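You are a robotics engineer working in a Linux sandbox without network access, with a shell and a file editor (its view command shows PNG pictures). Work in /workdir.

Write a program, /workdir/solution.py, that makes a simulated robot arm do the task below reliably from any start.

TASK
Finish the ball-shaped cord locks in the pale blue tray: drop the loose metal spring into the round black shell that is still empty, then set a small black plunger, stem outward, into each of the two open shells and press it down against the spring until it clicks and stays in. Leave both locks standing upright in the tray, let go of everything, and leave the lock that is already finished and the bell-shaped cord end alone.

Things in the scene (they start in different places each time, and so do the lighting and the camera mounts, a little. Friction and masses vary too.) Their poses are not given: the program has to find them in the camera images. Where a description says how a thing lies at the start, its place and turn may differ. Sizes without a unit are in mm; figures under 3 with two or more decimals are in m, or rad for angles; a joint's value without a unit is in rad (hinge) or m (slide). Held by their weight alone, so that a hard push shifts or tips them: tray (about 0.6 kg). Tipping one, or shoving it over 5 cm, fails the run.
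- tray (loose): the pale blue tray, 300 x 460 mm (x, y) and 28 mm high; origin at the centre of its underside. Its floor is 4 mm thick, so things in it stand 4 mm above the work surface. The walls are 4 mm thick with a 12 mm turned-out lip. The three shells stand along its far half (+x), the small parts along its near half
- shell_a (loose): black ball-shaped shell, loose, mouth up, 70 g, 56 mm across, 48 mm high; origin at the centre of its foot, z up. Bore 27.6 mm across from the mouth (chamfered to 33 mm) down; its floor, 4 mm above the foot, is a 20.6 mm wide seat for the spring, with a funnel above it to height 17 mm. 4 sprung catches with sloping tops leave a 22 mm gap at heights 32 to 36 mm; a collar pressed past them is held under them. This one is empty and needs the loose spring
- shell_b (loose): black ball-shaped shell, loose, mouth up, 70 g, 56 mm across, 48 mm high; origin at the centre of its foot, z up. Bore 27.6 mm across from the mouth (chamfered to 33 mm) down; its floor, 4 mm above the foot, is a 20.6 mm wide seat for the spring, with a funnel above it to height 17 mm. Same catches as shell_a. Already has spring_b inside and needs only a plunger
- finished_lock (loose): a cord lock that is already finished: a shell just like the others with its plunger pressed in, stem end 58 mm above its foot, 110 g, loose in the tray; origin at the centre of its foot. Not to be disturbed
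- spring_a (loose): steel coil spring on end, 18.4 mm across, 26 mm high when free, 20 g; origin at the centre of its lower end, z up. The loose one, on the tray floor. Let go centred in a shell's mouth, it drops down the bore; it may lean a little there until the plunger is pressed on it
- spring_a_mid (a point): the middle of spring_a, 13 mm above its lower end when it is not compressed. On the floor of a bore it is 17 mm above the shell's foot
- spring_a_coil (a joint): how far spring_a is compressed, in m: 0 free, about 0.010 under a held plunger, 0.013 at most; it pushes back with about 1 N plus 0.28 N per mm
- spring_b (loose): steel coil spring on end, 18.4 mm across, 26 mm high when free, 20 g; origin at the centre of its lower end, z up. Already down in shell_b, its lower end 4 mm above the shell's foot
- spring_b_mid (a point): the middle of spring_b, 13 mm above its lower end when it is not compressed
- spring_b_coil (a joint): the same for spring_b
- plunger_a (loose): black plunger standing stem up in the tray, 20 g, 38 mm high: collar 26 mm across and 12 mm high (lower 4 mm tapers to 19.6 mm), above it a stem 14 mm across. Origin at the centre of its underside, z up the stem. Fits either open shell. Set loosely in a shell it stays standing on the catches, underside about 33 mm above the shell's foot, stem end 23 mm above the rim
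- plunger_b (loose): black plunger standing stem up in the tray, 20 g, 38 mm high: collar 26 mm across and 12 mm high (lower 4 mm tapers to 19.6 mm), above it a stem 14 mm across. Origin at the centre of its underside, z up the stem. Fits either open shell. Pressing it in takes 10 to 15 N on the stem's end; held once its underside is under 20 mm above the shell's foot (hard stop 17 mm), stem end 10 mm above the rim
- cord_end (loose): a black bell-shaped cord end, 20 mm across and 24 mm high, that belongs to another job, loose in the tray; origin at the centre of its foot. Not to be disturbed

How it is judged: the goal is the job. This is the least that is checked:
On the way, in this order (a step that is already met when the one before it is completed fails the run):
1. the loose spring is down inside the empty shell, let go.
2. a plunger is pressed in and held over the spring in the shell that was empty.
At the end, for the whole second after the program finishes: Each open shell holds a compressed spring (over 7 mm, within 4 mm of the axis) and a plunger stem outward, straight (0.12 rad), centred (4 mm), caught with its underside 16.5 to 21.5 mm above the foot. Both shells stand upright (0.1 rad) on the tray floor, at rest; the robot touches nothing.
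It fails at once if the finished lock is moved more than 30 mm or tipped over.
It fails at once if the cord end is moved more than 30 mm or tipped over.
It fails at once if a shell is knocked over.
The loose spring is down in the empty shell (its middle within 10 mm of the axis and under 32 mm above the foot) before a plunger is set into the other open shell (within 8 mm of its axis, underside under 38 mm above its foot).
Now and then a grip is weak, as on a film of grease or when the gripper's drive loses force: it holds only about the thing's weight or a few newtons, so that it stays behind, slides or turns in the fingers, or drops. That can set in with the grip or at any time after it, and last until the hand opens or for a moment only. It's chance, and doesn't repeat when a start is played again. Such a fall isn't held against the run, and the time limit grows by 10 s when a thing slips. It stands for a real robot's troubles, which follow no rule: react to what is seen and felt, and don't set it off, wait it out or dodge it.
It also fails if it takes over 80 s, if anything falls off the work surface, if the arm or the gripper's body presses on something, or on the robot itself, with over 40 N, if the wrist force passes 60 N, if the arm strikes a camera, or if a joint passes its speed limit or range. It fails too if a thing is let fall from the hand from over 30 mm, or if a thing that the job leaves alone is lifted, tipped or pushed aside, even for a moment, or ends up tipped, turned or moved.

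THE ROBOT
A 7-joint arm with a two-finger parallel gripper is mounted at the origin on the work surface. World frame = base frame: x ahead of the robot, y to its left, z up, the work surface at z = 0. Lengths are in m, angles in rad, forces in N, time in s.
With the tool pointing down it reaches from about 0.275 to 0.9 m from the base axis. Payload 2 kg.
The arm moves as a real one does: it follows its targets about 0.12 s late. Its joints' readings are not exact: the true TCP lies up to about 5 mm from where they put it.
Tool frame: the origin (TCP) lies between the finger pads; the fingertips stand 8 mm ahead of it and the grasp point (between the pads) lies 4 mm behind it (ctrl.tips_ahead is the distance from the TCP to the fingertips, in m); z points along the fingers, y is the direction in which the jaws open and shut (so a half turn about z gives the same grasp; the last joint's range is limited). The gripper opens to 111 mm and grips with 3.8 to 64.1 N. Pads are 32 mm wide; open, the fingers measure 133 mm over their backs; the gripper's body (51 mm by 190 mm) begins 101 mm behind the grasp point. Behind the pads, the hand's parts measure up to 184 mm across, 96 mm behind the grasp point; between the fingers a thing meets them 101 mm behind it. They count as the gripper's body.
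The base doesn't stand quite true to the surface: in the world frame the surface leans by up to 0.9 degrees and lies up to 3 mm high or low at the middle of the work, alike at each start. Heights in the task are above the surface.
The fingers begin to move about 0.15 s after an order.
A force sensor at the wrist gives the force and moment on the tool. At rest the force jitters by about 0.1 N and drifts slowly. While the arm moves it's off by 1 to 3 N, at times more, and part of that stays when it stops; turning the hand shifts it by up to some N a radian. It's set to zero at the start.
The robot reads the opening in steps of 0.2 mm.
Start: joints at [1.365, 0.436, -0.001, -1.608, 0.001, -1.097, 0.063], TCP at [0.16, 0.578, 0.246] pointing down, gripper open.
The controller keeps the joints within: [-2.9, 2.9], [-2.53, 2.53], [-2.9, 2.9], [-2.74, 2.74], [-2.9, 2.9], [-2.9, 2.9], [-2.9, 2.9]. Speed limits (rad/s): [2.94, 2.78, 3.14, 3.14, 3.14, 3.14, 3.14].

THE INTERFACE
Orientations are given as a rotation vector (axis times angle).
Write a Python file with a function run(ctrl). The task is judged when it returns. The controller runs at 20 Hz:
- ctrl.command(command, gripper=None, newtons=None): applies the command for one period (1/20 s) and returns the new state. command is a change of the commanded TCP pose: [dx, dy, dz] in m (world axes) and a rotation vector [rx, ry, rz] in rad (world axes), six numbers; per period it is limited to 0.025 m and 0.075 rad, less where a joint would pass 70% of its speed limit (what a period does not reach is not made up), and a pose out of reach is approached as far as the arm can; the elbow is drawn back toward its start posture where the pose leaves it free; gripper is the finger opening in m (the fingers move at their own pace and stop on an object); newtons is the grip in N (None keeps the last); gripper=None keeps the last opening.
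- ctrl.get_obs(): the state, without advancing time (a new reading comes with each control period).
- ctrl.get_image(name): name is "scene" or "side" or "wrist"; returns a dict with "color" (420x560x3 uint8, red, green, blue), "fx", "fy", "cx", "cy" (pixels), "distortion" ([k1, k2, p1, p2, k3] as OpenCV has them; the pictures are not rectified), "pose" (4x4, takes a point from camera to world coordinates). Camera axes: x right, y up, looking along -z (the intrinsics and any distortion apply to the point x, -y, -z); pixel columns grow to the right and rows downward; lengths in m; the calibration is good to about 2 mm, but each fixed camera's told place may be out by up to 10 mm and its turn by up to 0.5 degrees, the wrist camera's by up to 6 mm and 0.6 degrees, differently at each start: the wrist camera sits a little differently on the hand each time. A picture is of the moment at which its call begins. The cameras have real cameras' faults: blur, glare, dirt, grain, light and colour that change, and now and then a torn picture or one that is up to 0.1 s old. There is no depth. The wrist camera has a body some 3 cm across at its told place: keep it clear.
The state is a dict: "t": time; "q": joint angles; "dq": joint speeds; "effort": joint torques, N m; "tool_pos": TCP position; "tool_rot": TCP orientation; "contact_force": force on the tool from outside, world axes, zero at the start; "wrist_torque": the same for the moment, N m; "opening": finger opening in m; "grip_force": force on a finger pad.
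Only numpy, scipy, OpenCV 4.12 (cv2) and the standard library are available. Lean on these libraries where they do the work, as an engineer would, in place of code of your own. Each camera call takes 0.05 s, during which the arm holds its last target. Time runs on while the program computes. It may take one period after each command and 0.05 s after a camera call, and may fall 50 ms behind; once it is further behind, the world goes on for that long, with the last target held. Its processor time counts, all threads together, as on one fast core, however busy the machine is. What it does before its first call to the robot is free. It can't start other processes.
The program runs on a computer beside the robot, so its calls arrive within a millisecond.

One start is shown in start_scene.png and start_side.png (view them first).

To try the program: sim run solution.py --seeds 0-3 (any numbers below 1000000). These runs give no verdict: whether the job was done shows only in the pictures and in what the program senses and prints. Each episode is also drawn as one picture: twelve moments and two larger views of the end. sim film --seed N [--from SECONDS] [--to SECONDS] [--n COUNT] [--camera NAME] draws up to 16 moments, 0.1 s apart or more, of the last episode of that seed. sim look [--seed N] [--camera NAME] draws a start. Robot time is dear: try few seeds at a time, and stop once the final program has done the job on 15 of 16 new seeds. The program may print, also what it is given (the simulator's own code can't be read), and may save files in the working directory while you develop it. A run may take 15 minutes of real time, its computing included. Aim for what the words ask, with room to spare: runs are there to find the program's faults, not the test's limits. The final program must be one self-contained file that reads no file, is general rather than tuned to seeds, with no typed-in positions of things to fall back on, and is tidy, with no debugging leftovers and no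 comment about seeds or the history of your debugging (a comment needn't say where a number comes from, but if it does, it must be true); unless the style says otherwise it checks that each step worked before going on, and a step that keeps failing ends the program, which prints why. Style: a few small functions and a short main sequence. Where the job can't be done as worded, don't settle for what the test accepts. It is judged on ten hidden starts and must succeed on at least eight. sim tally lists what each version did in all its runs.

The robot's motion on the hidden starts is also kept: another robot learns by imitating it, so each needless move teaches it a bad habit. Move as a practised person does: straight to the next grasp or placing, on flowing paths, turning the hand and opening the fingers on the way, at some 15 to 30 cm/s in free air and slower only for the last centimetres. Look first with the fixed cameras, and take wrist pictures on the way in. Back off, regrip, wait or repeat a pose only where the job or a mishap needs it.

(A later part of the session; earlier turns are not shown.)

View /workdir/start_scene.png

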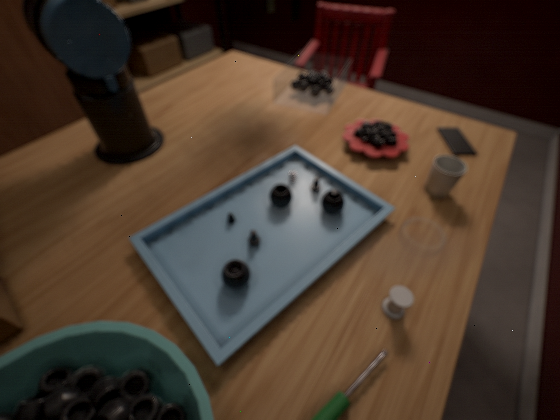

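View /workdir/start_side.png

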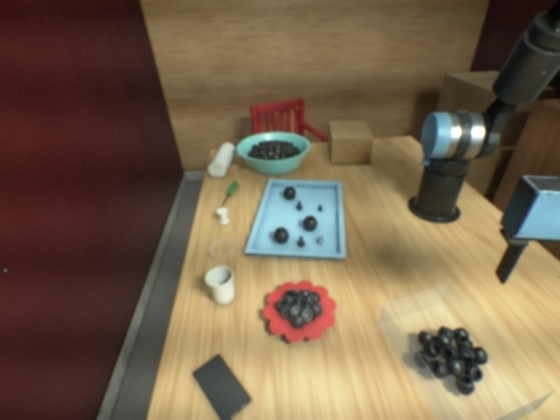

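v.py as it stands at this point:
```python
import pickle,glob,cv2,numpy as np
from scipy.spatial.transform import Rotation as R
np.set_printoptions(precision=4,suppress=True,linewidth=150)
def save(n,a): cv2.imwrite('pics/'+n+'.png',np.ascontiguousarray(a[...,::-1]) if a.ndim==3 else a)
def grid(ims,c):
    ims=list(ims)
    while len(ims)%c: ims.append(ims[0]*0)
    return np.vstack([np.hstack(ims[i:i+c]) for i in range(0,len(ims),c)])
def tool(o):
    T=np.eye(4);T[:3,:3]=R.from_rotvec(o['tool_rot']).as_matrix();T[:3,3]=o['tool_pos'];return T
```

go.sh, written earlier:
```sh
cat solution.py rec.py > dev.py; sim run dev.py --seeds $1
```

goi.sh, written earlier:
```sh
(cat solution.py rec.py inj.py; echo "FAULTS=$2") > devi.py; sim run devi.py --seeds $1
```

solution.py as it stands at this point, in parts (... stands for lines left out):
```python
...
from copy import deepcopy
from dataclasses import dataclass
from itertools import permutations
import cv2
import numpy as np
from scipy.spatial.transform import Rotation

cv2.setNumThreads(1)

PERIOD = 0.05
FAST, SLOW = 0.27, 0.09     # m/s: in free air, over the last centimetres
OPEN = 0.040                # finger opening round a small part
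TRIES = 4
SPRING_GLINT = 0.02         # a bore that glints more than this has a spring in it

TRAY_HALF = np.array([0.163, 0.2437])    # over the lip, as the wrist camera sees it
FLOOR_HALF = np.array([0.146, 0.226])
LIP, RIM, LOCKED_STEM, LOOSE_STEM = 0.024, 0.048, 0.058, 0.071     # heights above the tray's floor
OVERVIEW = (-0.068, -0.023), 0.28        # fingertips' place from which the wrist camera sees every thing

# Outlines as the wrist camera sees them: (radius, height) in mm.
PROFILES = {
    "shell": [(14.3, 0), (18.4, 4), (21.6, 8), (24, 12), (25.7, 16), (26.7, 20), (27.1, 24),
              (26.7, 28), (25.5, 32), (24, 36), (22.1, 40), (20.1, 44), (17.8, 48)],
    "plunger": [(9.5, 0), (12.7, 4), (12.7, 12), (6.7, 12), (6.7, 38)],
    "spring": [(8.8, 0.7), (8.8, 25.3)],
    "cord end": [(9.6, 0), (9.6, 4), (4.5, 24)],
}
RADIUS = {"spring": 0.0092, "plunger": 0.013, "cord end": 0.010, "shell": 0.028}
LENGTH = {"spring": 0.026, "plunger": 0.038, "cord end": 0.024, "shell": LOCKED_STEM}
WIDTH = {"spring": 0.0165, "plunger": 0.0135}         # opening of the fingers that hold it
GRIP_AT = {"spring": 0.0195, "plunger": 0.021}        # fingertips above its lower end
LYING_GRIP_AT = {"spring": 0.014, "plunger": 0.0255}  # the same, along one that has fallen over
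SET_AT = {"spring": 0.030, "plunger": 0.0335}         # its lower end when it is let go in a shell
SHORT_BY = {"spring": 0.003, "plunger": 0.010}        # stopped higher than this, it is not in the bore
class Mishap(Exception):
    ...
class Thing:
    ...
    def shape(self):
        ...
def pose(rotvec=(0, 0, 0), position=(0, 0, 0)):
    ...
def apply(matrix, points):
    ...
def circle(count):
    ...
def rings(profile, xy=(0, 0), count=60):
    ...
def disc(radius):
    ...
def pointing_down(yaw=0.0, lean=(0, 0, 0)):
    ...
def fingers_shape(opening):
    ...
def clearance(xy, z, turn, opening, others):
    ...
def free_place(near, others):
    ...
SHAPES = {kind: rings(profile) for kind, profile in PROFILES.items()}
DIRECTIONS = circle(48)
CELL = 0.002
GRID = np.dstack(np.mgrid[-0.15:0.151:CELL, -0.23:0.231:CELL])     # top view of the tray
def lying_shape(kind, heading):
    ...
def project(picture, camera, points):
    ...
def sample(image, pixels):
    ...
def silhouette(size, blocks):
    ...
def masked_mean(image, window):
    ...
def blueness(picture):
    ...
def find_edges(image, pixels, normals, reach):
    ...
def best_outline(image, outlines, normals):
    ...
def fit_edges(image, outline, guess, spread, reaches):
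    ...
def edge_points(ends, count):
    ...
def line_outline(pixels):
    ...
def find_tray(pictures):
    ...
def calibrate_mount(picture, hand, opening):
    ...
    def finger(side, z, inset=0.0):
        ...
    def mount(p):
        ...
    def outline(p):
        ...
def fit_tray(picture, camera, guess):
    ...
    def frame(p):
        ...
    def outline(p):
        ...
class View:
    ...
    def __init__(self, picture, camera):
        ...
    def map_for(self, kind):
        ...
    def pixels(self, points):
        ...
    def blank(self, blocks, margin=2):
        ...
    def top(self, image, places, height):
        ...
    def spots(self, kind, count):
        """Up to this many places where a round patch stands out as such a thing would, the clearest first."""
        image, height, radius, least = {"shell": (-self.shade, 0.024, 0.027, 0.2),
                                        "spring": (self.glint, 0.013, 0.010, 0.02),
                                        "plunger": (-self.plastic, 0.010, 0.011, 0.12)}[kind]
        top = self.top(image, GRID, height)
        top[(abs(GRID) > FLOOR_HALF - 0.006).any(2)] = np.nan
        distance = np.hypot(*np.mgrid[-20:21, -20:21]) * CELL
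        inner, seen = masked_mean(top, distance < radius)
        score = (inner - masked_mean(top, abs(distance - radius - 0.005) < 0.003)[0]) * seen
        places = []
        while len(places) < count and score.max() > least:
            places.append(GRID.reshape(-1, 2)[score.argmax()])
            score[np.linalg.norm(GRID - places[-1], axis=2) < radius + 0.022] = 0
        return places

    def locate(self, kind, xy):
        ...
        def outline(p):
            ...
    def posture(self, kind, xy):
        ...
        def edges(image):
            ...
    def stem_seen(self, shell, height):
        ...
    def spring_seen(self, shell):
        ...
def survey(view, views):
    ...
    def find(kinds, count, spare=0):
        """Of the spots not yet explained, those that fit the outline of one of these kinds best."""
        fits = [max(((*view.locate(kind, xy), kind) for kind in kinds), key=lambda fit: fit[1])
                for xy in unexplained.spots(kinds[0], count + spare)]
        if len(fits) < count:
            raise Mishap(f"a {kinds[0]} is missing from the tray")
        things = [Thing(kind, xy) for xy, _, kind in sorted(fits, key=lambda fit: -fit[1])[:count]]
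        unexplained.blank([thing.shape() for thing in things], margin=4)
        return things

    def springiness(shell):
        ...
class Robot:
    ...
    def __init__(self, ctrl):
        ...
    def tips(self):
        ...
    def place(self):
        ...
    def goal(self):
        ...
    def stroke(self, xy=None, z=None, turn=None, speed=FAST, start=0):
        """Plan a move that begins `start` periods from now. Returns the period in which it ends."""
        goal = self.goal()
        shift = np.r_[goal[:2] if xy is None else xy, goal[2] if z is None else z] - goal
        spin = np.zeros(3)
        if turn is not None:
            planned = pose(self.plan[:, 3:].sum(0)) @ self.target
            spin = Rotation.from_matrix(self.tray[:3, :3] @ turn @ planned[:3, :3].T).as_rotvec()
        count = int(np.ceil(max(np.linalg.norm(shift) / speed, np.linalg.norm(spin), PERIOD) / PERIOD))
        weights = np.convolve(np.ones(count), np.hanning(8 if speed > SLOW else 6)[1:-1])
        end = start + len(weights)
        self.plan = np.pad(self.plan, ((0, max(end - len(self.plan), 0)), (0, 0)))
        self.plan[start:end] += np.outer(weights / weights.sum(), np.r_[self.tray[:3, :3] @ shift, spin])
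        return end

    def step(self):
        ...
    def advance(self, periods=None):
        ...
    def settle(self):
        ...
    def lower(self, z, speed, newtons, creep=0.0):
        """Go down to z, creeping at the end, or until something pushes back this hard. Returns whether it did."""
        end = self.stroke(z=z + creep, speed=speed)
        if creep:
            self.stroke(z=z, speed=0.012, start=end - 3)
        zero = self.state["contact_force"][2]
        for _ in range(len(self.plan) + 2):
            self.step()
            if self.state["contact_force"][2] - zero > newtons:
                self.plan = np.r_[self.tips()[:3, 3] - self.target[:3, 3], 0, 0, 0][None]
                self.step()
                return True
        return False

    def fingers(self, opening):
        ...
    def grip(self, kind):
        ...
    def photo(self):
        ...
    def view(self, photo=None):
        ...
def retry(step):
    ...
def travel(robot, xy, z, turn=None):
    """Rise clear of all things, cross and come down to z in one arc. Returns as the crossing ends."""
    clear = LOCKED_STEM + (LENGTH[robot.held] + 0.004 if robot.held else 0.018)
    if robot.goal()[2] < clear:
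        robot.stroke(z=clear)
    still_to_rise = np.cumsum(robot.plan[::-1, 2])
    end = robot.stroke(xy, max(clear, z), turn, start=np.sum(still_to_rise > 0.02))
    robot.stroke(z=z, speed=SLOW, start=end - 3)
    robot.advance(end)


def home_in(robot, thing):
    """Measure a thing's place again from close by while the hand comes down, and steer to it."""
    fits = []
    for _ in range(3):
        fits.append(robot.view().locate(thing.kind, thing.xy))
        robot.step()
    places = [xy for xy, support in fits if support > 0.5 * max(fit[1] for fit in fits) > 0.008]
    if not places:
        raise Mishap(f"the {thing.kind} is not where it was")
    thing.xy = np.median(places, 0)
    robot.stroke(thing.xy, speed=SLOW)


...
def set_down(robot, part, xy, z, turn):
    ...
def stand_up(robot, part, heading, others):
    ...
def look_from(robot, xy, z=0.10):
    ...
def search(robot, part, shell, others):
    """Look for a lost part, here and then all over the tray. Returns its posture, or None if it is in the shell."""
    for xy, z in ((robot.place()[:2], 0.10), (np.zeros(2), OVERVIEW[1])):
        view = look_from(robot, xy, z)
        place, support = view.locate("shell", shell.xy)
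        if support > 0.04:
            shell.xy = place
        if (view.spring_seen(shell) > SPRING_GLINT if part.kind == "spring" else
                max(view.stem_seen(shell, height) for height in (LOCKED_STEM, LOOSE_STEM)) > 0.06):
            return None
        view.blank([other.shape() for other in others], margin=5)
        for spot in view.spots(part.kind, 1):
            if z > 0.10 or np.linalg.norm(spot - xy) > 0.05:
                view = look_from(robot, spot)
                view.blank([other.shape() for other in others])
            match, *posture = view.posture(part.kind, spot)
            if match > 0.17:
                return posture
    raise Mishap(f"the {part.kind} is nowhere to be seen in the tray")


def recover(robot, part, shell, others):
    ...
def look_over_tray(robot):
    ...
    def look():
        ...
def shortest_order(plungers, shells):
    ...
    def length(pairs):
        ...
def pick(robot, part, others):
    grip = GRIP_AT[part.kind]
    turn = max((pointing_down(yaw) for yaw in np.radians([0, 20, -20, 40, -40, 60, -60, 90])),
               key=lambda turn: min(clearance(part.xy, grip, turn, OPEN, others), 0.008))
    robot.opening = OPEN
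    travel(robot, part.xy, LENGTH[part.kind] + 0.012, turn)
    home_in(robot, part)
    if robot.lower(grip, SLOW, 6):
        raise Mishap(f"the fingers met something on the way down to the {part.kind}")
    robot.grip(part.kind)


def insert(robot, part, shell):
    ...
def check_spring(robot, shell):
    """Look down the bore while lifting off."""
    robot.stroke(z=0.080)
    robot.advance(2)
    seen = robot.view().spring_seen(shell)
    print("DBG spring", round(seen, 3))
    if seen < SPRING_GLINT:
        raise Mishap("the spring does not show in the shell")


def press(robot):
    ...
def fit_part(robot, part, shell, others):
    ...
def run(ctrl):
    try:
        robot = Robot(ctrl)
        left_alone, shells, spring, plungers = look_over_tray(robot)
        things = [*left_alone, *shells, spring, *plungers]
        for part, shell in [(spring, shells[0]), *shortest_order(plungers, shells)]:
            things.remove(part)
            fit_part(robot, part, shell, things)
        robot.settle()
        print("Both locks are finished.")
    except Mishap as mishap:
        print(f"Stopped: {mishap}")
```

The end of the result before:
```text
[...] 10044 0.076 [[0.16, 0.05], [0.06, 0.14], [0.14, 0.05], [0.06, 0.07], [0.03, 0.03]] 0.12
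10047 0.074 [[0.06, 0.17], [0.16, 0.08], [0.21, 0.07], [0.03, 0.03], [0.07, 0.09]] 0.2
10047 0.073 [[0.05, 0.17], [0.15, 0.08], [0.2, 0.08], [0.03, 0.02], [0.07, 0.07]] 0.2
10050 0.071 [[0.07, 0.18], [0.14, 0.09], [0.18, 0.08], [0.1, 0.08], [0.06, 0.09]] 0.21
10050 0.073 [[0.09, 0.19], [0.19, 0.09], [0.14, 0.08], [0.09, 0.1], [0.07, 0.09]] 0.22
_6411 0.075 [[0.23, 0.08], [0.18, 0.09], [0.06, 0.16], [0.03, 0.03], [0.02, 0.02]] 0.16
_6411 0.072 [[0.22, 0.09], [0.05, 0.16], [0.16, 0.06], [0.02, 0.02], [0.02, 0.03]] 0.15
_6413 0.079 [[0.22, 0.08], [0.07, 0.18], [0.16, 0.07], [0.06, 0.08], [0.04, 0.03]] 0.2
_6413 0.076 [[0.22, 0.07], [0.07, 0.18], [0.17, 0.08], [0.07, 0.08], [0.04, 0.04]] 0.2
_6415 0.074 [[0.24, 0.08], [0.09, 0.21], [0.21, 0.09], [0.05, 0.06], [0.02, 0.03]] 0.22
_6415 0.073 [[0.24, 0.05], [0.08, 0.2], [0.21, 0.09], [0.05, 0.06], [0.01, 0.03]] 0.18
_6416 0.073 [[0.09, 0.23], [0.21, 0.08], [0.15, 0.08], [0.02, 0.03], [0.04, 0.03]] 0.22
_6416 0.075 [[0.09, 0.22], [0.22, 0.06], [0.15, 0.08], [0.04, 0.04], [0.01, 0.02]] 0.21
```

```bash
cd /workdir; python3 - <<'E'
s=open('solution.py').read()
def rep(a,b):
    global s
    assert s.count(a)==1,a
    s=s.replace(a,b)
rep('''        places = []
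        while len(places) < count and score.max() > least:
            places.append(GRID.reshape(-1, 2)[score.argmax()])
            score[np.linalg.norm(GRID - places[-1], axis=2) < radius + 0.022] = 0
        return places
''','''        spots = []
        while len(spots) < count and score.max() > least:
            xy = GRID.reshape(-1, 2)[score.argmax()]
            spots.append((xy, score.max()))
            score[np.linalg.norm(GRID - xy, axis=2) < radius + 0.022] = 0
        return spots
''')
rep("Up to this many places where a round patch stands out as such a thing would, the clearest first.","Up to this many (place, contrast) where a round patch stands out as such a thing would.")
rep('''        """Of the spots not yet explained, those that fit the outline of one of these kinds best."""
        fits = [max(((*view.locate(kind, xy), kind) for kind in kinds), key=lambda fit: fit[1])
                for xy in unexplained.spots(kinds[0], count + spare)]
        if len(fits) < count:
            raise Mishap(f"a {kinds[0]} is missing from the tray")
        things = [Thing(kind, xy) for xy, _, kind in sorted(fits, key=lambda fit: -fit[1])[:count]]
''','''        """Of the spots not yet explained, those that stand out most and fit one of these kinds best."""
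        merits = {}
        for spot, contrast in unexplained.spots(kinds[0], count + spare):
            xy, support, kind = max(((*view.locate(kind, spot), kind) for kind in kinds), key=lambda fit: fit[1])
            merits[Thing(kind, xy)] = contrast * support
        if len(merits) < count:
            raise Mishap(f"a {kinds[0]} is missing from the tray")
        things = sorted(merits, key=merits.get)[-count:]
''')
rep("for spot in view.spots(part.kind, 1):","for spot, _ in view.spots(part.kind, 1):")
rep('''    places = [xy for xy, support in fits if support > 0.5 * max(fit[1] for fit in fits) > 0.008]
    if not places:
        raise Mishap(f"the {thing.kind} is not where it was")
    thing.xy = np.median(places, 0)
''','''    best = max(support for _, support in fits)
    print("DBG", thing.kind, *[f"{np.round((xy - thing.xy) * 1000, 1)} {s:.3f}" for xy, s in fits])
    if best < (0.015 if thing.kind == "shell" else 0.045):
        raise Mishap(f"the {thing.kind} is not where it was")
    thing.xy = np.median([xy for xy, support in fits if support > best / 2], 0)
''')
rep("SPRING_GLINT = 0.02         # a bore that glints more than this has a spring in it\n","")
rep("view.spring_seen(shell) > SPRING_GLINT","view.spring_seen(shell) > 0.02")
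rep("if seen < SPRING_GLINT:","if seen < 0.008:")
rep("if robot.lower(grip, SLOW, 6):","if robot.lower(grip, 0.075, 6):")
open('solution.py','w').write(s)
E
cat >> inj.py <<'E'
def _command2(s,c,g=None,n=None):
    d=s.__dict__; c=np.array(c)
    if 'kick' in FAULTS and d.get('n')==1 and d.get('age',0) and not d.get('done'):
        d['done']=1
        for i in range(8): _cmd(s,[0,0,.002,0,0,0],0,n)
        for i in range(14): _cmd(s,[0,0,0,0,.07,0],0,n)
        for i in range(5): _cmd(s,[0,0,0,0,0,0],0,n)
        for i in range(8): _cmd(s,[0,0,0,0,0,0],.04,n)
        for i in range(14): _cmd(s,[0,0,.002,0,-.07,0],.04,n)
        for i in range(10): _cmd(s,[0,0,-.0022*0,0,0,0],0,n)
        for i in range(22): _cmd(s,[0,0,-.002 if i<22 else 0,0,0,0] if 0 else [0]*6,0,n) if i<1 else None
        s.robot_lift=.044; ROBOT[0].target[2,3]+=.044; ROBOT[0].plan=ROBOT[0].plan*0
    return _command(s,c,g,n)
_Rec.command=_command2
ROBOT=[]; _init=Robot.__init__
def _i(self,c): ROBOT.append(self); _init(self,c)
Robot.__init__=_i
E
sh goi.sh 27-29 "['kick']" | grep -v drawn
```

```text
seed 27: ran (37.08 s, 0.13 s of it while the program computed)
  peaks (forces smoothed over 0.04 s; joint_speed as a share of its limit): {'wrist_N': 19.15, 'joint_speed': 0.71}
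  printed:
    DBG spring [0.7 1.5] 0.151 [0.7 1.4] 0.194 [0.8 1.5] 0.189
    Mishap: the spring slipped out of the fingers
    DBG posture spring 0.085 0.208
    DBG posture spring 0.453 0.25
    DBG spring [-0.4  1.2] 0.136 [-0.2  1.3] 0.204 [0.3 1.3] 0.180
    DBG shell [1.1 1.9] 0.059 [1.4 2.1] 0.064 [1.4 2.1] 0.063
    DBG spring 0.184
    DBG plunger [1.1 1.8] 0.101 [0.6 2.2] 0.164 [0.6 2.2] 0.158
    DBG shell [-0.  -0.4] 0.042 [-0.1 -0.2] 0.064 [-0.3 -0.1] 0.060
    DBG True 0.0537
    DBG plunger [-0.7  3. ] 0.088 [-0.9  3.1] 0.150 [-0.9  3.2] 0.141
    DBG shell [-2.2  3.5] 0.056 [-2.   3.7] 0.065 [-1.9  3.8] 0.065
    DBG True 0.0544
    Both locks are finished.
    d/r_223203_11232.pkl
seed 28: ran (37.47 s, 0.12 s of it while the program computed)
  peaks (forces smoothed over 0.04 s; joint_speed as a share of its limit): {'wrist_N': 22.38, 'joint_speed': 0.58}
  printed:
    DBG spring [-2.4  0.9] 0.128 [-2.5  0.9] 0.158 [-2.5  1. ] 0.178
    Mishap: the spring slipped out of the fingers
    DBG posture spring 0.107 0.219
    DBG posture spring 0.364 0.202
    DBG spring [-0.6  0.9] 0.156 [-0.3  0.9] 0.195 [-0.4  0.9] 0.184
    DBG shell [-1.6  2.5] 0.024 [-1.5  2.4] 0.031 [-1.5  2.8] 0.032
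    DBG spring 0.051
    DBG plunger [-1.4  2.6] 0.087 [-1.9  2.8] 0.125 [-1.9  3. ] 0.115
    DBG shell [-0.4 -0.1] 0.023 [-0.1  0.1] 0.032 [-0.1  0.2] 0.031
    DBG True 0.0542
    DBG plunger [1.5 1.5] 0.088 [1.6 0.8] 0.121 [1.3 1.3] 0.129
    DBG shell [-0.5  2. ] 0.046 [-0.   2.4] 0.061 [-0.1  2.4] 0.059
    DBG True 0.0539
    Both locks are finished.
    d/r_223204_11233.pkl
seed 29: ran (37.94 s, 0.14 s of it while the program computed)
  peaks (forces smoothed over 0.04 s; joint_speed as a share of its limit): {'wrist_N': 22.74, 'joint_speed': 0.6}
  printed:
    DBG spring [-1.9  1.1] 0.147 [-1.9  1.3] 0.158 [-1.9  1.2] 0.170
    Mishap: the spring slipped out of the fingers
    DBG posture spring 0.115 0.238
    DBG posture spring 0.373 0.214
    DBG spring [-0.1  0.8] 0.130 [0.1 0.9] 0.157 [0.1 0.7] 0.165
    DBG shell [-2.1  2. ] 0.051 [-1.5  2.5] 0.067 [-1.5  2.4] 0.066
    DBG spring 0.148
    DBG plunger [-0.3  1.5] 0.083 [-0.4  1.4] 0.160 [-0.4  1.3] 0.159
    DBG shell [-0.6 -0.7] 0.049 [ 0.  -0.2] 0.069 [ 0.4 -0.2] 0.071
    DBG True 0.0536
    DBG plunger [0.9 1.4] 0.088 [0.8 0.7] 0.152 [0.8 0.6] 0.140
    DBG shell [0.8 0.9] 0.049 [1.1 1.3] 0.068 [1.  1.3] 0.062
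    DBG True 0.0533
    Both locks are finished.
    d/r_223202_11234.pkl
3 run
```

```bash
cd /workdir; sed -i 's/np.linalg.norm(spin), PERIOD)/np.linalg.norm(spin) \/ 0.85, PERIOD)/' solution.py; mv d/r_* old/; sh go.sh 30 | grep -v drawn; cat > pl.py <<'E'
from v import *
ims,tr=pickle.load(open(sorted(glob.glob('d/r_*'))[-1],'rb'))
t=np.array([o['t'] for o,_ in tr]);p=np.array([o['tool_pos'] for o,_ in tr]);w=np.array([o['opening'] for o,_ in tr]);f=np.array([o['contact_force'][2] for o,_ in tr])
v=np.linalg.norm(np.diff(p,axis=0),axis=1)/np.diff(t); a=np.full((900,1800,3),255,np.uint8)
def pl(x,y,c): cv2.polylines(a,[np.c_[x,y].astype(np.int32)],False,c,2)
for k in range(25): cv2.line(a,(k*72,0),(k*72,600),(220,)*3); cv2.putText(a,str(k),(k*72,615),0,.5,(0,0,0))
pl(t[1:]*72,290-v*800,(255,0,0));pl(t*72,290-0*t,(0,0,0));pl(t*72,600-p[:,2]*1500,(0,0,255));pl(t*72,600-w*1000,(0,160,0));pl(t*72,290-f*5,(150,0,150))
s=np.r_[0,np.cumsum(np.linalg.norm(np.diff(p[:,:2],axis=0),axis=1))]; pl((s-.6)*1200,890-p[:,2]*1200,(0,0,0))
save('a',a)
E
python3 pl.py
```

View /workdir/pics/a.png

```text
seed 30: ran (24.17 s, 0.12 s of it while the program computed)
  peaks (forces smoothed over 0.04 s; joint_speed as a share of its limit): {'wrist_N': 21.05, 'joint_speed': 0.21}
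  printed:
    DBG spring [0.  0.5] 0.193 [0.  0.6] 0.209 [0.1 0.5] 0.199
    DBG shell [0.2 1.9] 0.062 [0.6 2. ] 0.079 [0.5 2. ] 0.080
    DBG spring 0.11
    DBG plunger [-2.9  3.6] 0.059 [-2.8  3.6] 0.157 [-2.7  3.7] 0.142
    DBG shell [-0.6  2.3] 0.053 [-0.4  2.6] 0.082 [-0.5  2.5] 0.080
    DBG True 0.0532
    DBG plunger [0.  1.8] 0.088 [-0.9  2. ] 0.162 [-0.7  2.1] 0.150
    DBG shell [ 3.3 -5.1] 0.047 [0.2 0.1] 0.083 [0.2 0.1] 0.075
    DBG True 0.0531
    Both locks are finished.
    d/r_223247_18252.pkl
1 run
```

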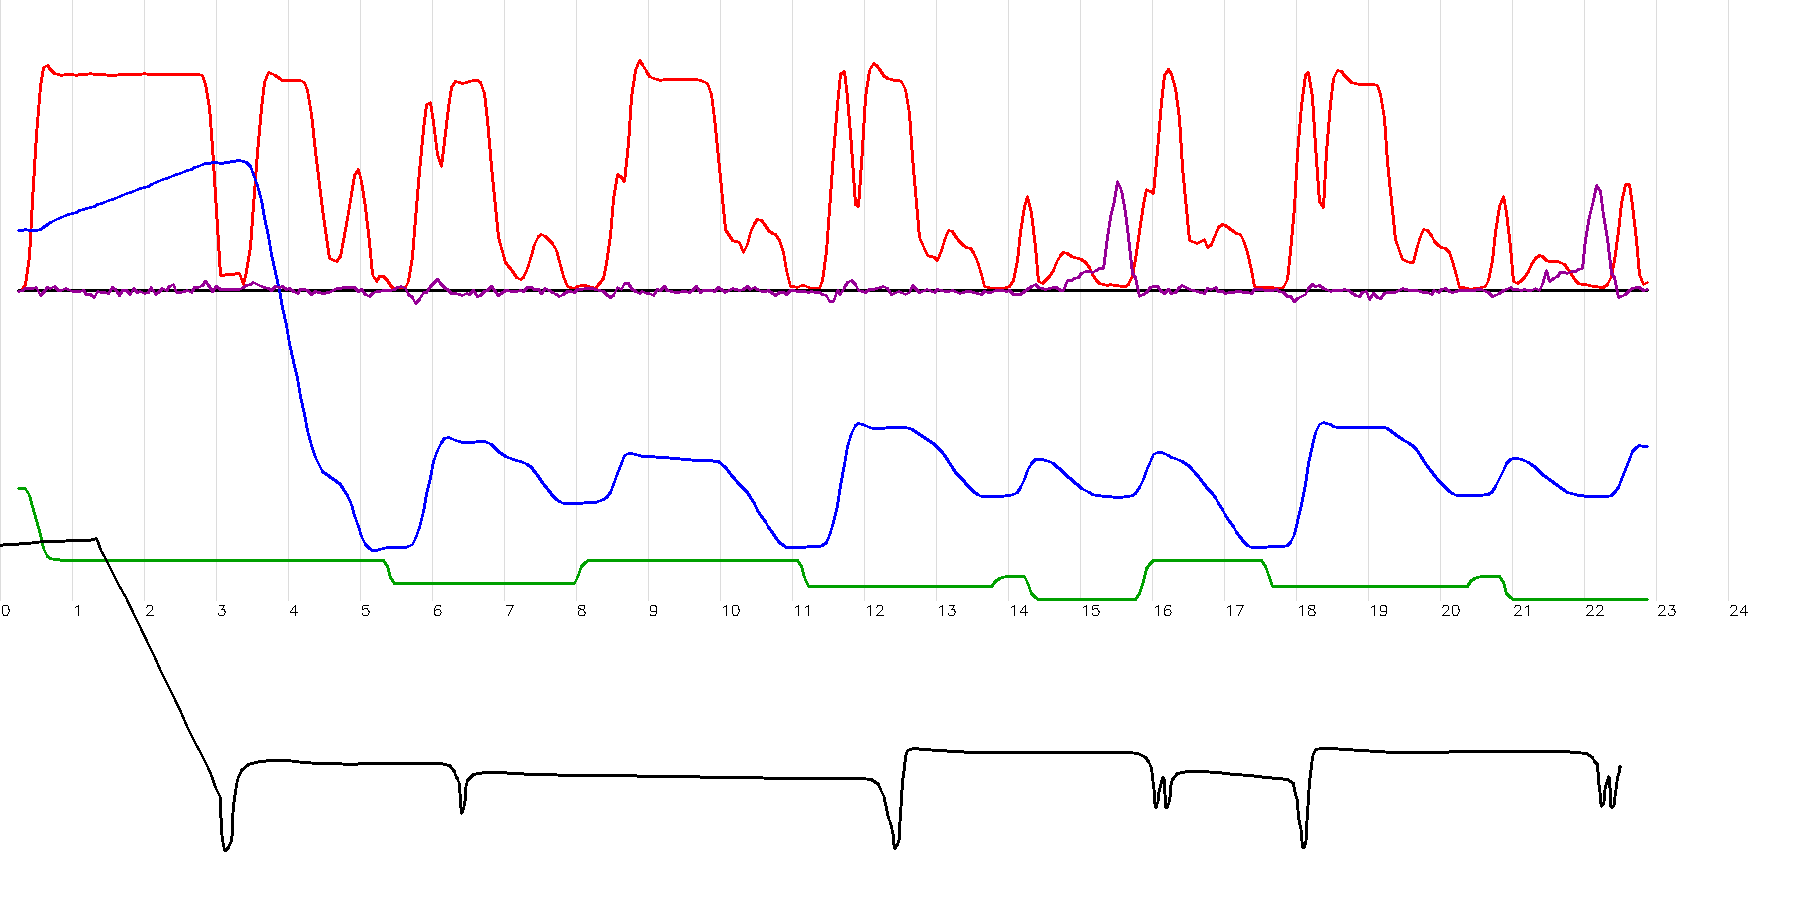

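```bash
cd /workdir; python3 - <<'E'
import re
s=open('solution.py').read()
def rep(a,b):
    global s
    assert s.count(a)==1,a
    s=s.replace(a,b)
s=re.sub(r'^ *print\(["\']DBG.*\n','',s,flags=re.M)
rep("        end = self.stroke(z=z + creep, speed=speed)\n","        sinking = np.sum(self.plan[:, 2] < -0.001)\n        end = self.stroke(z=z + creep, speed=speed, start=max(sinking - 2, 0))\n")
rep("start=np.sum(still_to_rise > 0.02))","start=np.sum(still_to_rise > max(0.02, 0.42 * still_to_rise[-1:].sum())))")
rep('''    still_to_rise = np.cumsum(robot.plan[::-1, 2])
    end = robot.stroke(xy, max(clear, z), turn, start=np.sum(still_to_rise > max(0.02, 0.42 * still_to_rise[-1:].sum())))
''','''    still_to_rise = np.cumsum(robot.plan[::-1, 2])
    straight_up = np.sum(still_to_rise > max(0.02, 0.42 * robot.plan[:, 2].sum()))
    end = robot.stroke(xy, max(clear, z), turn, start=straight_up)
''')
rep('''        fits.append(robot.view().locate(thing.kind, thing.xy))
        robot.step()
''','''        robot.step()
        fits.append(robot.view().locate(thing.kind, thing.xy))
''')
rep('''    seen = robot.view().spring_seen(shell)
    if seen < 0.008:''','''    if robot.view().spring_seen(shell) < 0.008:''')
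rep('''            fit_part(robot, part, shell, things)
''','''            fit_part(robot, part, shell, things)
            print(f"The {part.kind} is in its shell.")
''')
open('solution.py','w').write(s)
E
awk 'length>120' solution.py; wc -l solution.py; sed -n '235,800p' solution.py
```

```text
716 solution.py
    def outline(p):
        return line_outline(project(picture, mount(p), edges))

    told = np.linalg.inv(hand) @ picture["pose"]
    edges = edge_points([(finger(-1, 0.008, 0.001), finger(-1, 0.008, 0.0045)),
                         (finger(1, 0.008, 0.0045), finger(1, 0.008, 0.001)),
                         (finger(-1, -0.05), finger(-1, 0.005)), (finger(1, 0.005), finger(1, -0.04)),
                         ((0.0259, -0.04, -0.1133), (0.0259, 0.008, -0.1133))], 16)
    gray = cv2.GaussianBlur(picture["color"].astype(np.float32).mean(2), (0, 0), 0.7)
    shifts = np.mgrid[-8:9, -8:9, -8:9:2].reshape(3, -1).T / 1000
    pixels = project(picture, told, edges.reshape(-1, 3) - shifts[:, None])
    guess = np.r_[shifts[best_outline(gray, pixels, outline(np.zeros(6))[1])], 0, 0, 0]
    p, support = fit_edges(gray, outline, guess, [0.02] * 6, (5, 2, 2))
    if support < 0.08 * gray.mean() or abs(p[:3]).max() > 0.009 or abs(p[3:]).max() > 0.02:
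        raise Mishap("the wrist camera does not see the fingers clearly")
    return mount(p)


def fit_tray(picture, camera, guess):
    """The tray's frame, from the outer edge of its lip."""
    def frame(p):
        return pose((p[4], p[5], 0), (p[0], p[1], p[3])) @ pose((0, 0, p[2]))

    def outline(p):
        return line_outline(project(picture, camera, apply(frame(p), edges)))

    a, b = TRAY_HALF
    edges = edge_points([((0.01 - a, b, LIP), (a - 0.06, b, LIP)), ((a - 0.06, -b, LIP), (0.01 - a, -b, LIP)),
                         ((-a, 0.01 - b, LIP), (-a, -0.17, LIP)), ((-a, 0.04, LIP), (-a, b - 0.01, LIP))], 30)
    image, spread = -blueness(picture), (0.1, 0.1, 0.3, 0.03, 0.01, 0.01)
    rough, _ = fit_edges(image.clip(-0.05, 0.1), outline, np.r_[guess, 0.004, 0, 0], spread, (30, 8))
    p, support = fit_edges(image, outline, np.r_[rough[:4], 0, 0], spread, (4, 2, 2))
    if support < 0.03 or abs(p[3] - 0.004) > 0.012:
        raise Mishap("the wrist camera does not see the tray's edge")
    return frame(p)


class View:
    """A wrist picture from a camera pose in the tray's frame, as maps in which each material stands out."""

    def __init__(self, picture, camera):
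        self.picture, self.camera = picture, camera
        color = picture["color"].astype(np.float32)
        light = cv2.GaussianBlur(color[..., 1] + color[..., 2], (0, 0), 0.7)
        floor = cv2.resize(light, None, fx=0.125, fy=0.125, interpolation=cv2.INTER_AREA)
        floor = cv2.blur(cv2.morphologyEx(floor, cv2.MORPH_CLOSE, np.ones((19, 19))), (5, 5))
        floor = cv2.resize(floor, light.shape[::-1]) + 1
        red = cv2.GaussianBlur(color[..., 0], (0, 0), 0.5) * 2 / floor
        tint = cv2.GaussianBlur(color[..., 2] - color[..., 0], (0, 0), 0.7) * 4 / floor
        self.shade = light / floor                                      # black things are low
        self.plastic = 0.8 * tint + 0.4 * self.shade                        # and lower than their blue shadows
        self.glint = cv2.morphologyEx(red, cv2.MORPH_TOPHAT, disc(2))   # thin bright lines are high
        wires = self.glint + cv2.morphologyEx(red, cv2.MORPH_BLACKHAT, disc(2))
        self.steel = cv2.morphologyEx(tint - wires / 2, cv2.MORPH_OPEN, disc(4))    # a whole coil is low

    def map_for(self, kind):
        return {"spring": self.steel, "shell": self.shade}.get(kind, self.plastic)

    def pixels(self, points):
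        return project(self.picture, self.camera, points)

    def blank(self, blocks, margin=2):
        """Leave these convex solids out of all further looking."""
        hidden = cv2.dilate(silhouette(self.shade.shape, map(self.pixels, blocks)), disc(margin)) > 0
        for image in (self.shade, self.plastic, self.glint, self.steel):
            image[hidden] = np.nan

    def top(self, image, places, height):
        """The picture laid on a level plane."""
        return sample(image, self.pixels(np.dstack([places, np.full(places.shape[:2], height)])))

    def spots(self, kind, count):
        """Up to this many (place, contrast) where a round patch stands out as such a thing would."""
        image, height, radius, least = {"shell": (-self.shade, 0.024, 0.027, 0.2),
                                        "spring": (self.glint, 0.013, 0.010, 0.02),
                                        "plunger": (-self.plastic, 0.010, 0.011, 0.12)}[kind]
        top = self.top(image, GRID, height)
        top[(abs(GRID) > FLOOR_HALF - 0.006).any(2)] = np.nan
        distance = np.hypot(*np.mgrid[-20:21, -20:21]) * CELL
        inner, seen = masked_mean(top, distance < radius)
        score = (inner - masked_mean(top, abs(distance - radius - 0.005) < 0.003)[0]) * seen
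        spots = []
        while len(spots) < count and score.max() > least:
            xy = GRID.reshape(-1, 2)[score.argmax()]
            spots.append((xy, score.max()))
            score[np.linalg.norm(GRID - xy, axis=2) < radius + 0.022] = 0
        return spots

    def locate(self, kind, xy):
        """Fit the outline of a thing standing near xy. Returns its place and how well it fits."""
        def outline(p):
            pixels = self.pixels(SHAPES[kind].reshape(-1, 3) + np.r_[p, 0])
            return pixels[(pixels @ DIRECTIONS.T).argmax(0)], DIRECTIONS

        image, pixels = self.map_for(kind), outline(xy)[0]
        shifts = np.mgrid[-12:13, -12:13].reshape(2, -1).T / 1000
        moves = self.pixels(np.c_[xy + shifts, np.full(len(shifts), 0.015)]) - self.pixels(np.r_[xy, 0.015])
        guess = xy + shifts[best_outline(image, pixels + moves[:, None], DIRECTIONS)]
        return fit_edges(image, outline, guess, (0.01, 0.01), (3, 2))

    def posture(self, kind, xy):
        """Match a fallen part's outline near xy. Returns the match, its middle, its heading if it lies."""
        def edges(image):
            return np.nan_to_num(cv2.Laplacian(cv2.GaussianBlur(np.float32(image), (0, 0), 2.5), -1))

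        cell, height, eye = 0.0005, 0.010, self.camera[:3, 3]
        places = xy + np.dstack(np.mgrid[-90:91, -90:91][::-1]) * cell
        top = edges(-self.top(self.map_for(kind), places, height))
        matches = []
        for heading in [None, *circle(48)]:
            points = (SHAPES[kind] if heading is None else lying_shape(kind, heading)) + np.r_[xy, 0]
            flat = points + (eye - points) * (height - points[..., 2:]) / (eye[2] - points[..., 2:])
            cells = (flat[..., :2] - xy) / cell + 56
            template = edges(silhouette((113, 113), [cells[i:i + 2] for i in range(len(cells) - 1)]))
            _, score, _, at = cv2.minMaxLoc(cv2.matchTemplate(top, template / np.linalg.norm(template), cv2.TM_CCORR))
            matches.append((score * (0.87 if heading is None else 1), xy + (np.array(at) - 34) * cell, heading))
        return max(matches, key=lambda match: match[0])

    def stem_seen(self, shell, height):
        """How much brighter than its surroundings a stem's end at this height in the shell is."""
        shades = sample(self.shade, self.pixels(rings([(r, height * 1000) for r in (4, 5.5, 8.5, 10)], shell.xy)))
        steps = np.nan_to_num(shades[:2].mean(0) - shades[2:].mean(0))
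        return np.mean(np.minimum(steps, np.percentile(steps, 60)))

    def spring_seen(self, shell):
        """How much the top coil of a seated spring glints, where it shows through the shell's mouth."""
        points, eye = rings([(r, 29) for r in (8.3, 7.3, 9.3, 1, 3, 5)], shell.xy), self.camera[:3, 3]
        at_rim = points[0] + (eye - points[0]) * (RIM - 0.029) / (eye[2] - 0.029)
        shown = np.linalg.norm(at_rim[:, :2] - shell.xy, axis=1) < 0.012
        glints = np.nan_to_num(sample(self.glint, self.pixels(points)))
        return np.sum(glints[:3].max(0)[shown] - np.median(glints[3:])) / max(shown.sum(), 1)


def survey(view, views):
    """Tell the things apart. Returns those to leave alone, the open shells (empty one first), spring, plungers."""
    def find(kinds, count, spare=0):
        """Of the spots not yet explained, those that stand out most and fit one of these kinds best."""
        merits = {}
        for spot, contrast in unexplained.spots(kinds[0], count + spare):
            xy, support, kind = max(((*view.locate(kind, spot), kind) for kind in kinds), key=lambda fit: fit[1])
            merits[Thing(kind, xy)] = contrast * support
        if len(merits) < count:
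            raise Mishap(f"a {kinds[0]} is missing from the tray")
        things = sorted(merits, key=merits.get)[-count:]
        unexplained.blank([thing.shape() for thing in things], margin=4)
        return things

    def springiness(shell):
        return np.mean([v.spring_seen(shell) for v in views])

    unexplained = deepcopy(view)
    *shells, finished = sorted(find(["shell"], 3), key=lambda shell: view.stem_seen(shell, LOCKED_STEM))
    shells.sort(key=springiness)
    if springiness(shells[1]) < springiness(shells[0]) + 0.005:
        raise Mishap("cannot tell which shell is empty")
    spring, = find(["spring"], 1)
    cord_end, *plungers = small = sorted(find(["plunger", "cord end"], 3, spare=2), key=lambda thing: thing.kind)
    if [thing.kind for thing in small] != ["cord end", "plunger", "plunger"]:
        raise Mishap("cannot tell the plungers from the cord end")
    return [finished, cord_end], shells, spring, plungers


# ---------------------------------------------------------------- moving

class Robot:
    """Moves the middle of the fingertips in the tray's frame by smooth strokes, which may overlap."""

    def __init__(self, ctrl):
        self.ctrl, self.state = ctrl, ctrl.get_obs()
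        self.mount = retry(lambda: calibrate_mount(*self.photo()))
        self.tray = np.eye(4)
        self.target = self.tips()       # world pose last sent
        self.plan = np.zeros((0, 6))    # changes still to send, one row for each period
        self.opening, self.held = None, None

    def tips(self):
        return pose(self.state["tool_rot"], self.state["tool_pos"]) @ pose(position=(0, 0, self.ctrl.tips_ahead))

    def place(self):
        return apply(np.linalg.inv(self.tray), self.tips()[:3, 3])

    def goal(self):
        return apply(np.linalg.inv(self.tray), self.target[:3, 3] + self.plan[:, :3].sum(0))

    def stroke(self, xy=None, z=None, turn=None, speed=FAST, start=0):
        """Plan a move that begins `start` periods from now. Returns the period in which it ends."""
        goal = self.goal()
        shift = np.r_[goal[:2] if xy is None else xy, goal[2] if z is None else z] - goal
        spin = np.zeros(3)
        if turn is not None:
            planned = pose(self.plan[:, 3:].sum(0)) @ self.target
            spin = Rotation.from_matrix(self.tray[:3, :3] @ turn @ planned[:3, :3].T).as_rotvec()
        count = int(np.ceil(max(np.linalg.norm(shift) / speed, np.linalg.norm(spin) / 0.85, PERIOD) / PERIOD))
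        weights = np.convolve(np.ones(count), np.hanning(8 if speed > SLOW else 6)[1:-1])
        end = start + len(weights)
        self.plan = np.pad(self.plan, ((0, max(end - len(self.plan), 0)), (0, 0)))
        self.plan[start:end] += np.outer(weights / weights.sum(), np.r_[self.tray[:3, :3] @ shift, spin])
        return end

    def step(self):
        change, self.plan = self.plan[:1].sum(0), self.plan[1:]
        axis = self.target[:3, 2].copy()
        self.target[:3, :3] = pose(change[3:])[:3, :3] @ self.target[:3, :3]
        self.target[:3, 3] += change[:3]
        swing = (self.target[:3, 2] - axis) * self.ctrl.tips_ahead
        self.state = self.ctrl.command(np.r_[change[:3] - swing, change[3:]], self.opening, 20.0)
        if self.held and self.state["opening"] < WIDTH[self.held] - 0.005:
            lost, self.held = self.held, None
            self.plan = self.plan[:4] * np.array([[0.8], [0.6], [0.4], [0.2]])[:len(self.plan)]
            raise Mishap(f"the {lost} slipped out of the fingers")

    def advance(self, periods=None):
        for _ in range(len(self.plan) if periods is None else periods):
            self.step()

    def settle(self):
        """Finish the plan, and take over the arm's own pose if it could not keep up."""
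        self.advance(len(self.plan) + 4)
        if np.linalg.norm(self.tips()[:3, 3] - self.target[:3, 3]) > 0.004:
            self.advance(4)
            self.target = self.tips()

    def lower(self, z, speed, newtons, creep=0.0):
        """Go down to z, creeping at the end, or until something pushes back this hard. Returns whether it did."""
        sinking = np.sum(self.plan[:, 2] < -0.001)
        end = self.stroke(z=z + creep, speed=speed, start=max(sinking - 2, 0))
        if creep:
            self.stroke(z=z, speed=0.012, start=end - 3)
        zero = self.state["contact_force"][2]
        for _ in range(len(self.plan) + 2):
            self.step()
            if self.state["contact_force"][2] - zero > newtons:
                self.plan = np.r_[self.tips()[:3, 3] - self.target[:3, 3], 0, 0, 0][None]
                self.step()
                return True
        return False

    def fingers(self, opening):
        """Open or shut the fingers and wait until they have all but stopped."""
        self.opening, self.held = opening, None
        self.advance(4)
        for _ in range(30):
            before = self.state["opening"]
            self.step()
            if abs(self.state["opening"] - before) < 0.002:
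                break

    def grip(self, kind):
        self.fingers(0.0)
        if abs(self.state["opening"] - WIDTH[kind]) > 0.003:
            raise Mishap(f"the fingers missed the {kind}")
        self.held = kind

    def photo(self):
        state = self.ctrl.get_obs()
        return self.ctrl.get_image("wrist"), pose(state["tool_rot"], state["tool_pos"]), state["opening"]

    def view(self, photo=None):
        """A view of the tray, with the hand and what it holds blanked out."""
        picture, hand, opening = photo or self.photo()
        hand = np.linalg.inv(self.tray) @ hand
        blocks = [*fingers_shape(opening), np.mgrid[-0.02:0.026:2j, -0.1:0.1:2j, -0.113:-0.108:2j].reshape(3, -1).T]
        if self.held:
            blocks.append(SHAPES[self.held] * (1, 1, -1) + (0, 0, GRIP_AT[self.held]))
        view = View(picture, hand @ self.mount)
        view.blank([apply(hand, block + (0, 0, self.ctrl.tips_ahead)) for block in blocks])
        return view


def retry(step):
    for _ in range(TRIES - 1):
        try:
            return step()
        except Mishap as mishap:
            print(f"Trying again: {mishap}")
    return step()


def travel(robot, xy, z, turn=None):
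    """Rise clear of all things, cross and come down to z in one arc. Returns as the crossing ends."""
    clear = LOCKED_STEM + (LENGTH[robot.held] + 0.004 if robot.held else 0.018)
    if robot.goal()[2] < clear:
        robot.stroke(z=clear)
    still_to_rise = np.cumsum(robot.plan[::-1, 2])
    straight_up = np.sum(still_to_rise > max(0.02, 0.42 * robot.plan[:, 2].sum()))
    end = robot.stroke(xy, max(clear, z), turn, start=straight_up)
    robot.stroke(z=z, speed=SLOW, start=end - 3)
    robot.advance(end)


def home_in(robot, thing):
    """Measure a thing's place again from close by while the hand comes down, and steer to it."""
    fits = []
    for _ in range(3):
        robot.step()
        fits.append(robot.view().locate(thing.kind, thing.xy))
    best = max(support for _, support in fits)
    if best < (0.015 if thing.kind == "shell" else 0.045):
        raise Mishap(f"the {thing.kind} is not where it was")
    thing.xy = np.median([xy for xy, support in fits if support > best / 2], 0)
    robot.stroke(thing.xy, speed=SLOW)


# ---------------------------------------------------------------- after a mishap

def set_down(robot, part, xy, z, turn):
    """Put the part that is in the hand on the floor, which it meets with the fingertips at about z."""
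    travel(robot, xy, z + 0.02, turn)
    robot.settle()
    robot.lower(z - 0.004, 0.04, 2.5, creep=0.006)
    robot.fingers(WIDTH[part.kind] + 0.016)


def stand_up(robot, part, heading, others):
    """Grip a lying part with the hand leaning one way, and set it down with the hand leaning the other.

    If there is no room to lean, grip it from straight above and lay it where there is.
    """
    yaw = (np.arctan2(heading[1], heading[0]) + np.pi / 2) % np.pi - np.pi / 2
    ways = [heading, -heading] if part.kind == "spring" else [heading]
    along, opening = LYING_GRIP_AT[part.kind], WIDTH[part.kind] + 0.014
    grips = []      # place, height and turn of the fingertips; their height and turn on setting down
    for way in ways:
        lean = np.cross((0, 0, 1), np.r_[way, 0]) * np.pi / 4
        grips.append((part.xy + way * (along - LENGTH[part.kind] / 2), 0.013, pointing_down(yaw, lean),
                      along, pointing_down(yaw, -lean)))
    grips += [(part.xy + way * 0.012, 0.003, pointing_down(yaw), 0.003, pointing_down()) for way in ways]
    grips = [grip for grip in grips if clearance(*grip[:3], opening, others) > 0.002]
    if not grips:
        raise Mishap(f"the {part.kind} lies where the fingers cannot get round it")
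    xy, z, turn, *setting = grips[0]
    robot.opening = opening
    travel(robot, xy, 0.04, turn)
    robot.settle()
    robot.stroke(xy, turn=turn, speed=SLOW)
    robot.lower(z, 0.04, 3)
    robot.grip(part.kind)
    set_down(robot, part, free_place(xy, others), *setting)


def look_from(robot, xy, z=0.10):
    """A view with the camera straight above xy."""
    robot.opening = OPEN
    travel(robot, xy - robot.mount[:2, 3] * (1, -1), z, pointing_down())
    robot.settle()
    return robot.view()


def search(robot, part, shell, others):
    """Look for a lost part, here and then all over the tray. Returns its posture, or None if it is in the shell."""
    for xy, z in ((robot.place()[:2], 0.10), (np.zeros(2), OVERVIEW[1])):
        view = look_from(robot, xy, z)
        place, support = view.locate("shell", shell.xy)
        if support > 0.04:
            shell.xy = place
        if (view.spring_seen(shell) > 0.02 if part.kind == "spring" else
                max(view.stem_seen(shell, height) for height in (LOCKED_STEM, LOOSE_STEM)) > 0.06):
            return None
        view.blank([other.shape() for other in others], margin=5)
        for spot, _ in view.spots(part.kind, 1):
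            if z > 0.10 or np.linalg.norm(spot - xy) > 0.05:
                view = look_from(robot, spot)
                view.blank([other.shape() for other in others])
            match, *posture = view.posture(part.kind, spot)
            if match > 0.17:
                return posture
    raise Mishap(f"the {part.kind} is nowhere to be seen in the tray")


def recover(robot, part, shell, others):
    """Get the part standing on the floor again, its place known. Returns True if it is in the shell instead."""
    if robot.held:
        set_down(robot, part, part.xy, GRIP_AT[part.kind], pointing_down())
    for _ in range(TRIES):
        found = search(robot, part, shell, others)
        if found is None:
            return True
        part.xy, heading = found
        if heading is None:
            return False
        stand_up(robot, part, heading, others)
    raise Mishap(f"the {part.kind} does not stay upright")


# ---------------------------------------------------------------- the job

def look_over_tray(robot):
    """Find the tray with the fixed cameras, move in over it and find the things with the wrist camera."""
    def look():
        photos = [robot.photo() for _ in range(3)]
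        frames = [fit_tray(picture, hand @ robot.mount, (x, y, yaw)) for picture, hand, _ in photos]
        middle = np.argsort([frame[2, 1] for frame in frames])[1]     # a torn or late picture gives an odd tilt
        robot.tray = frames[middle]
        views = [robot.view(photo) for photo in photos]
        return survey(views[middle], views)

    x, y, yaw = retry(lambda: find_tray([robot.ctrl.get_image(name) for name in ("scene", "side")]))
    robot.tray, robot.opening = pose((0, 0, yaw), (x, y, 0.004)), OPEN
    robot.advance(robot.stroke(*OVERVIEW, pointing_down()) + 2)
    return retry(look)


def shortest_order(plungers, shells):
    """Pair plungers with shells for the least travel, setting out from the first shell."""
    def length(pairs):
        path = [shells[0].xy] + [thing.xy for pair in pairs for thing in pair]
        return np.linalg.norm(np.diff(path, axis=0), axis=1).sum()
    return min((list(zip(p, s)) for p in permutations(plungers) for s in permutations(shells)), key=length)


def pick(robot, part, others):
    grip = GRIP_AT[part.kind]
    turn = max((pointing_down(yaw) for yaw in np.radians([0, 20, -20, 40, -40, 60, -60, 90])),
               key=lambda turn: min(clearance(part.xy, grip, turn, OPEN, others), 0.008))
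    robot.opening = OPEN
    travel(robot, part.xy, LENGTH[part.kind] + 0.012, turn)
    home_in(robot, part)
    if robot.lower(grip, 0.075, 6):
        raise Mishap(f"the fingers met something on the way down to the {part.kind}")
    robot.grip(part.kind)


def insert(robot, part, shell):
    grip = GRIP_AT[part.kind]
    travel(robot, shell.xy, RIM + grip + 0.008, pointing_down())
    home_in(robot, shell)
    robot.lower(SET_AT[part.kind] + grip, 0.06, 4)
    if robot.place()[2] > SET_AT[part.kind] + grip + SHORT_BY[part.kind]:
        raise Mishap(f"the {part.kind} does not go into the shell")
    robot.fingers(OPEN if part.kind == "spring" else WIDTH[part.kind] + 0.010)


def check_spring(robot, shell):
    """Look down the bore while lifting off."""
    robot.stroke(z=0.080)
    robot.advance(2)
    if robot.view().spring_seen(shell) < 0.008:
        raise Mishap("the spring does not show in the shell")


def press(robot):
    """Push the stem's end down with the fingers shut until the hard stop, below the catches, is felt."""
    robot.advance(robot.stroke(z=LOOSE_STEM + 0.005) - 4)
    robot.fingers(0.0)
    stopped = robot.lower(RIM + 0.002, 0.04, 17, creep=0.006)
    depth = robot.place()[2]
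    robot.stroke(z=0.085, speed=0.15)
    robot.advance(2)
    if not stopped or depth > LOCKED_STEM - 0.001:
        raise Mishap("the plunger did not go down to its stop")


def fit_part(robot, part, shell, others):
    """Put a part into a shell and check it, starting over from where it is if that goes wrong."""
    for attempt in range(TRIES):
        try:
            if attempt == 0 or not recover(robot, part, shell, others):
                pick(robot, part, others)
                insert(robot, part, shell)
            elif part.kind == "spring":
                return
            else:
                travel(robot, shell.xy, LOOSE_STEM + 0.005)
            return check_spring(robot, shell) if part.kind == "spring" else press(robot)
        except Mishap as mishap:
            print(f"Mishap: {mishap}")
    raise Mishap(f"the {part.kind} is not in its shell after {TRIES} tries")


def run(ctrl):
    try:
        robot = Robot(ctrl)
        left_alone, shells, spring, plungers = look_over_tray(robot)
        things = [*left_alone, *shells, spring, *plungers]
        for part, shell in [(spring, shells[0]), *shortest_order(plungers, shells)]:
            things.remove(part)
            fit_part(robot, part, shell, things)
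            print(f"The {part.kind} is in its shell.")
        robot.settle()
        print("Both locks are finished.")
    except Mishap as mishap:
        print(f"Stopped: {mishap}")
```

```bash
cd /workdir; python3 - <<'E'
s=open('solution.py').read()
def rep(a,b):
    global s
    assert s.count(a)==1,a
    s=s.replace(a,b)
rep("0.4 * self.shade                        # and","0.4 * self.shade                    # and")
rep('''            matches.append((score * (0.87 if heading is None else 1), xy + (np.array(at) - 34) * cell, heading))
''','''            if heading is None:
                score *= 0.87       # a lying plunger's collar alone looks much like a standing one
            matches.append((score, xy + (np.array(at) - 34) * cell, heading))
''')
rep('''        blocks = [*fingers_shape(opening), np.mgrid[-0.02:0.026:2j, -0.1:0.1:2j, -0.113:-0.108:2j].reshape(3, -1).T]
''','''        palm = np.mgrid[-0.02:0.026:2j, -0.1:0.1:2j, -0.113:-0.108:2j].reshape(3, -1).T
        blocks = [palm, *fingers_shape(opening)]
''')
rep('''            if attempt == 0 or not recover(robot, part, shell, others):
                pick(robot, part, others)
                insert(robot, part, shell)
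            elif part.kind == "spring":
                return
            else:
                travel(robot, shell.xy, LOOSE_STEM + 0.005)
            return check_spring(robot, shell) if part.kind == "spring" else press(robot)
''','''            seen_in_shell = attempt > 0 and recover(robot, part, shell, others)
            if not seen_in_shell:
                pick(robot, part, others)
                insert(robot, part, shell)
            if part.kind == "plunger":
                if seen_in_shell:
                    travel(robot, shell.xy, LOOSE_STEM + 0.005)
                press(robot)
            elif not seen_in_shell:
                check_spring(robot, shell)
            return
''')
rep('''    def step(self):
''','''    def step(self):
        """Send one period of the plan. Brakes and raises Mishap if the held part has gone."""
''')
open('solution.py','w').write(s)
E
sim run solution.py --seeds 100-107
```

```text
seed 100: ran (22.94 s, 0.14 s of it while the program computed)
  peaks (forces smoothed over 0.04 s; joint_speed as a share of its limit): {'wrist_N': 21.91, 'joint_speed': 0.21}
  printed:
    The spring is in its shell.
    The plunger is in its shell.
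    The plunger is in its shell.
    Both locks are finished.
seed 101: ran (23.25 s, 0.15 s of it while the program computed)
  peaks (forces smoothed over 0.04 s; joint_speed as a share of its limit): {'wrist_N': 24.1, 'joint_speed': 0.21}
  printed:
    The spring is in its shell.
    The plunger is in its shell.
    The plunger is in its shell.
    Both locks are finished.
seed 102: ran (22.09 s, 0.14 s of it while the program computed)
  peaks (forces smoothed over 0.04 s; joint_speed as a share of its limit): {'wrist_N': 21.85, 'joint_speed': 0.21}
  printed:
    The spring is in its shell.
    The plunger is in its shell.
    The plunger is in its shell.
    Both locks are finished.
seed 103: ran (21.83 s, 0.13 s of it while the program computed)
  peaks (forces smoothed over 0.04 s; joint_speed as a share of its limit): {'wrist_N': 23.25, 'joint_speed': 0.2}
  printed:
    The spring is in its shell.
    The plunger is in its shell.
    The plunger is in its shell.
    Both locks are finished.
seed 104: ran (23.44 s, 0.14 s of it while the program computed)
  peaks (forces smoothed over 0.04 s; joint_speed as a share of its limit): {'wrist_N': 23.35, 'joint_speed': 0.32}
  printed:
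    The spring is in its shell.
    The plunger is in its shell.
    The plunger is in its shell.
    Both locks are finished.
seed 105: ran (22.88 s, 0.13 s of it while the program computed)
  peaks (forces smoothed over 0.04 s; joint_speed as a share of its limit): {'wrist_N': 23.22, 'joint_speed': 0.23}
  printed:
    The spring is in its shell.
    The plunger is in its shell.
    The plunger is in its shell.
    Both locks are finished.
seed 106: ran (22.57 s, 0.12 s of it while the program computed)
  peaks (forces smoothed over 0.04 s; joint_speed as a share of its limit): {'wrist_N': 22.43, 'joint_speed': 0.21}
  printed:
    The spring is in its shell.
    The plunger is in its shell.
    The plunger is in its shell.
    Both locks are finished.
seed 107: ran (23.82 s, 0.12 s of it while the program computed)
  peaks (forces smoothed over 0.04 s; joint_speed as a share of its limit): {'wrist_N': 22.1, 'joint_speed': 0.22}
  printed:
    The spring is in its shell.
    The plunger is in its shell.
    The plunger is in its shell.
    Both locks are finished.
seed 100 drawn, picture: /workdir/pics/film_52_100.png
seed 101 drawn, picture: /workdir/pics/film_52_101.png
seed 102 drawn, picture: /workdir/pics/film_52_102.png
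seed 103 drawn, picture: /workdir/pics/film_52_103.png
seed 104 drawn, picture: /workdir/pics/film_52_104.png
seed 105 drawn, picture: /workdir/pics/film_52_105.png
seed 106 drawn, picture: /workdir/pics/film_52_106.png
seed 107 drawn, picture: /workdir/pics/film_52_107.png
8 run
```

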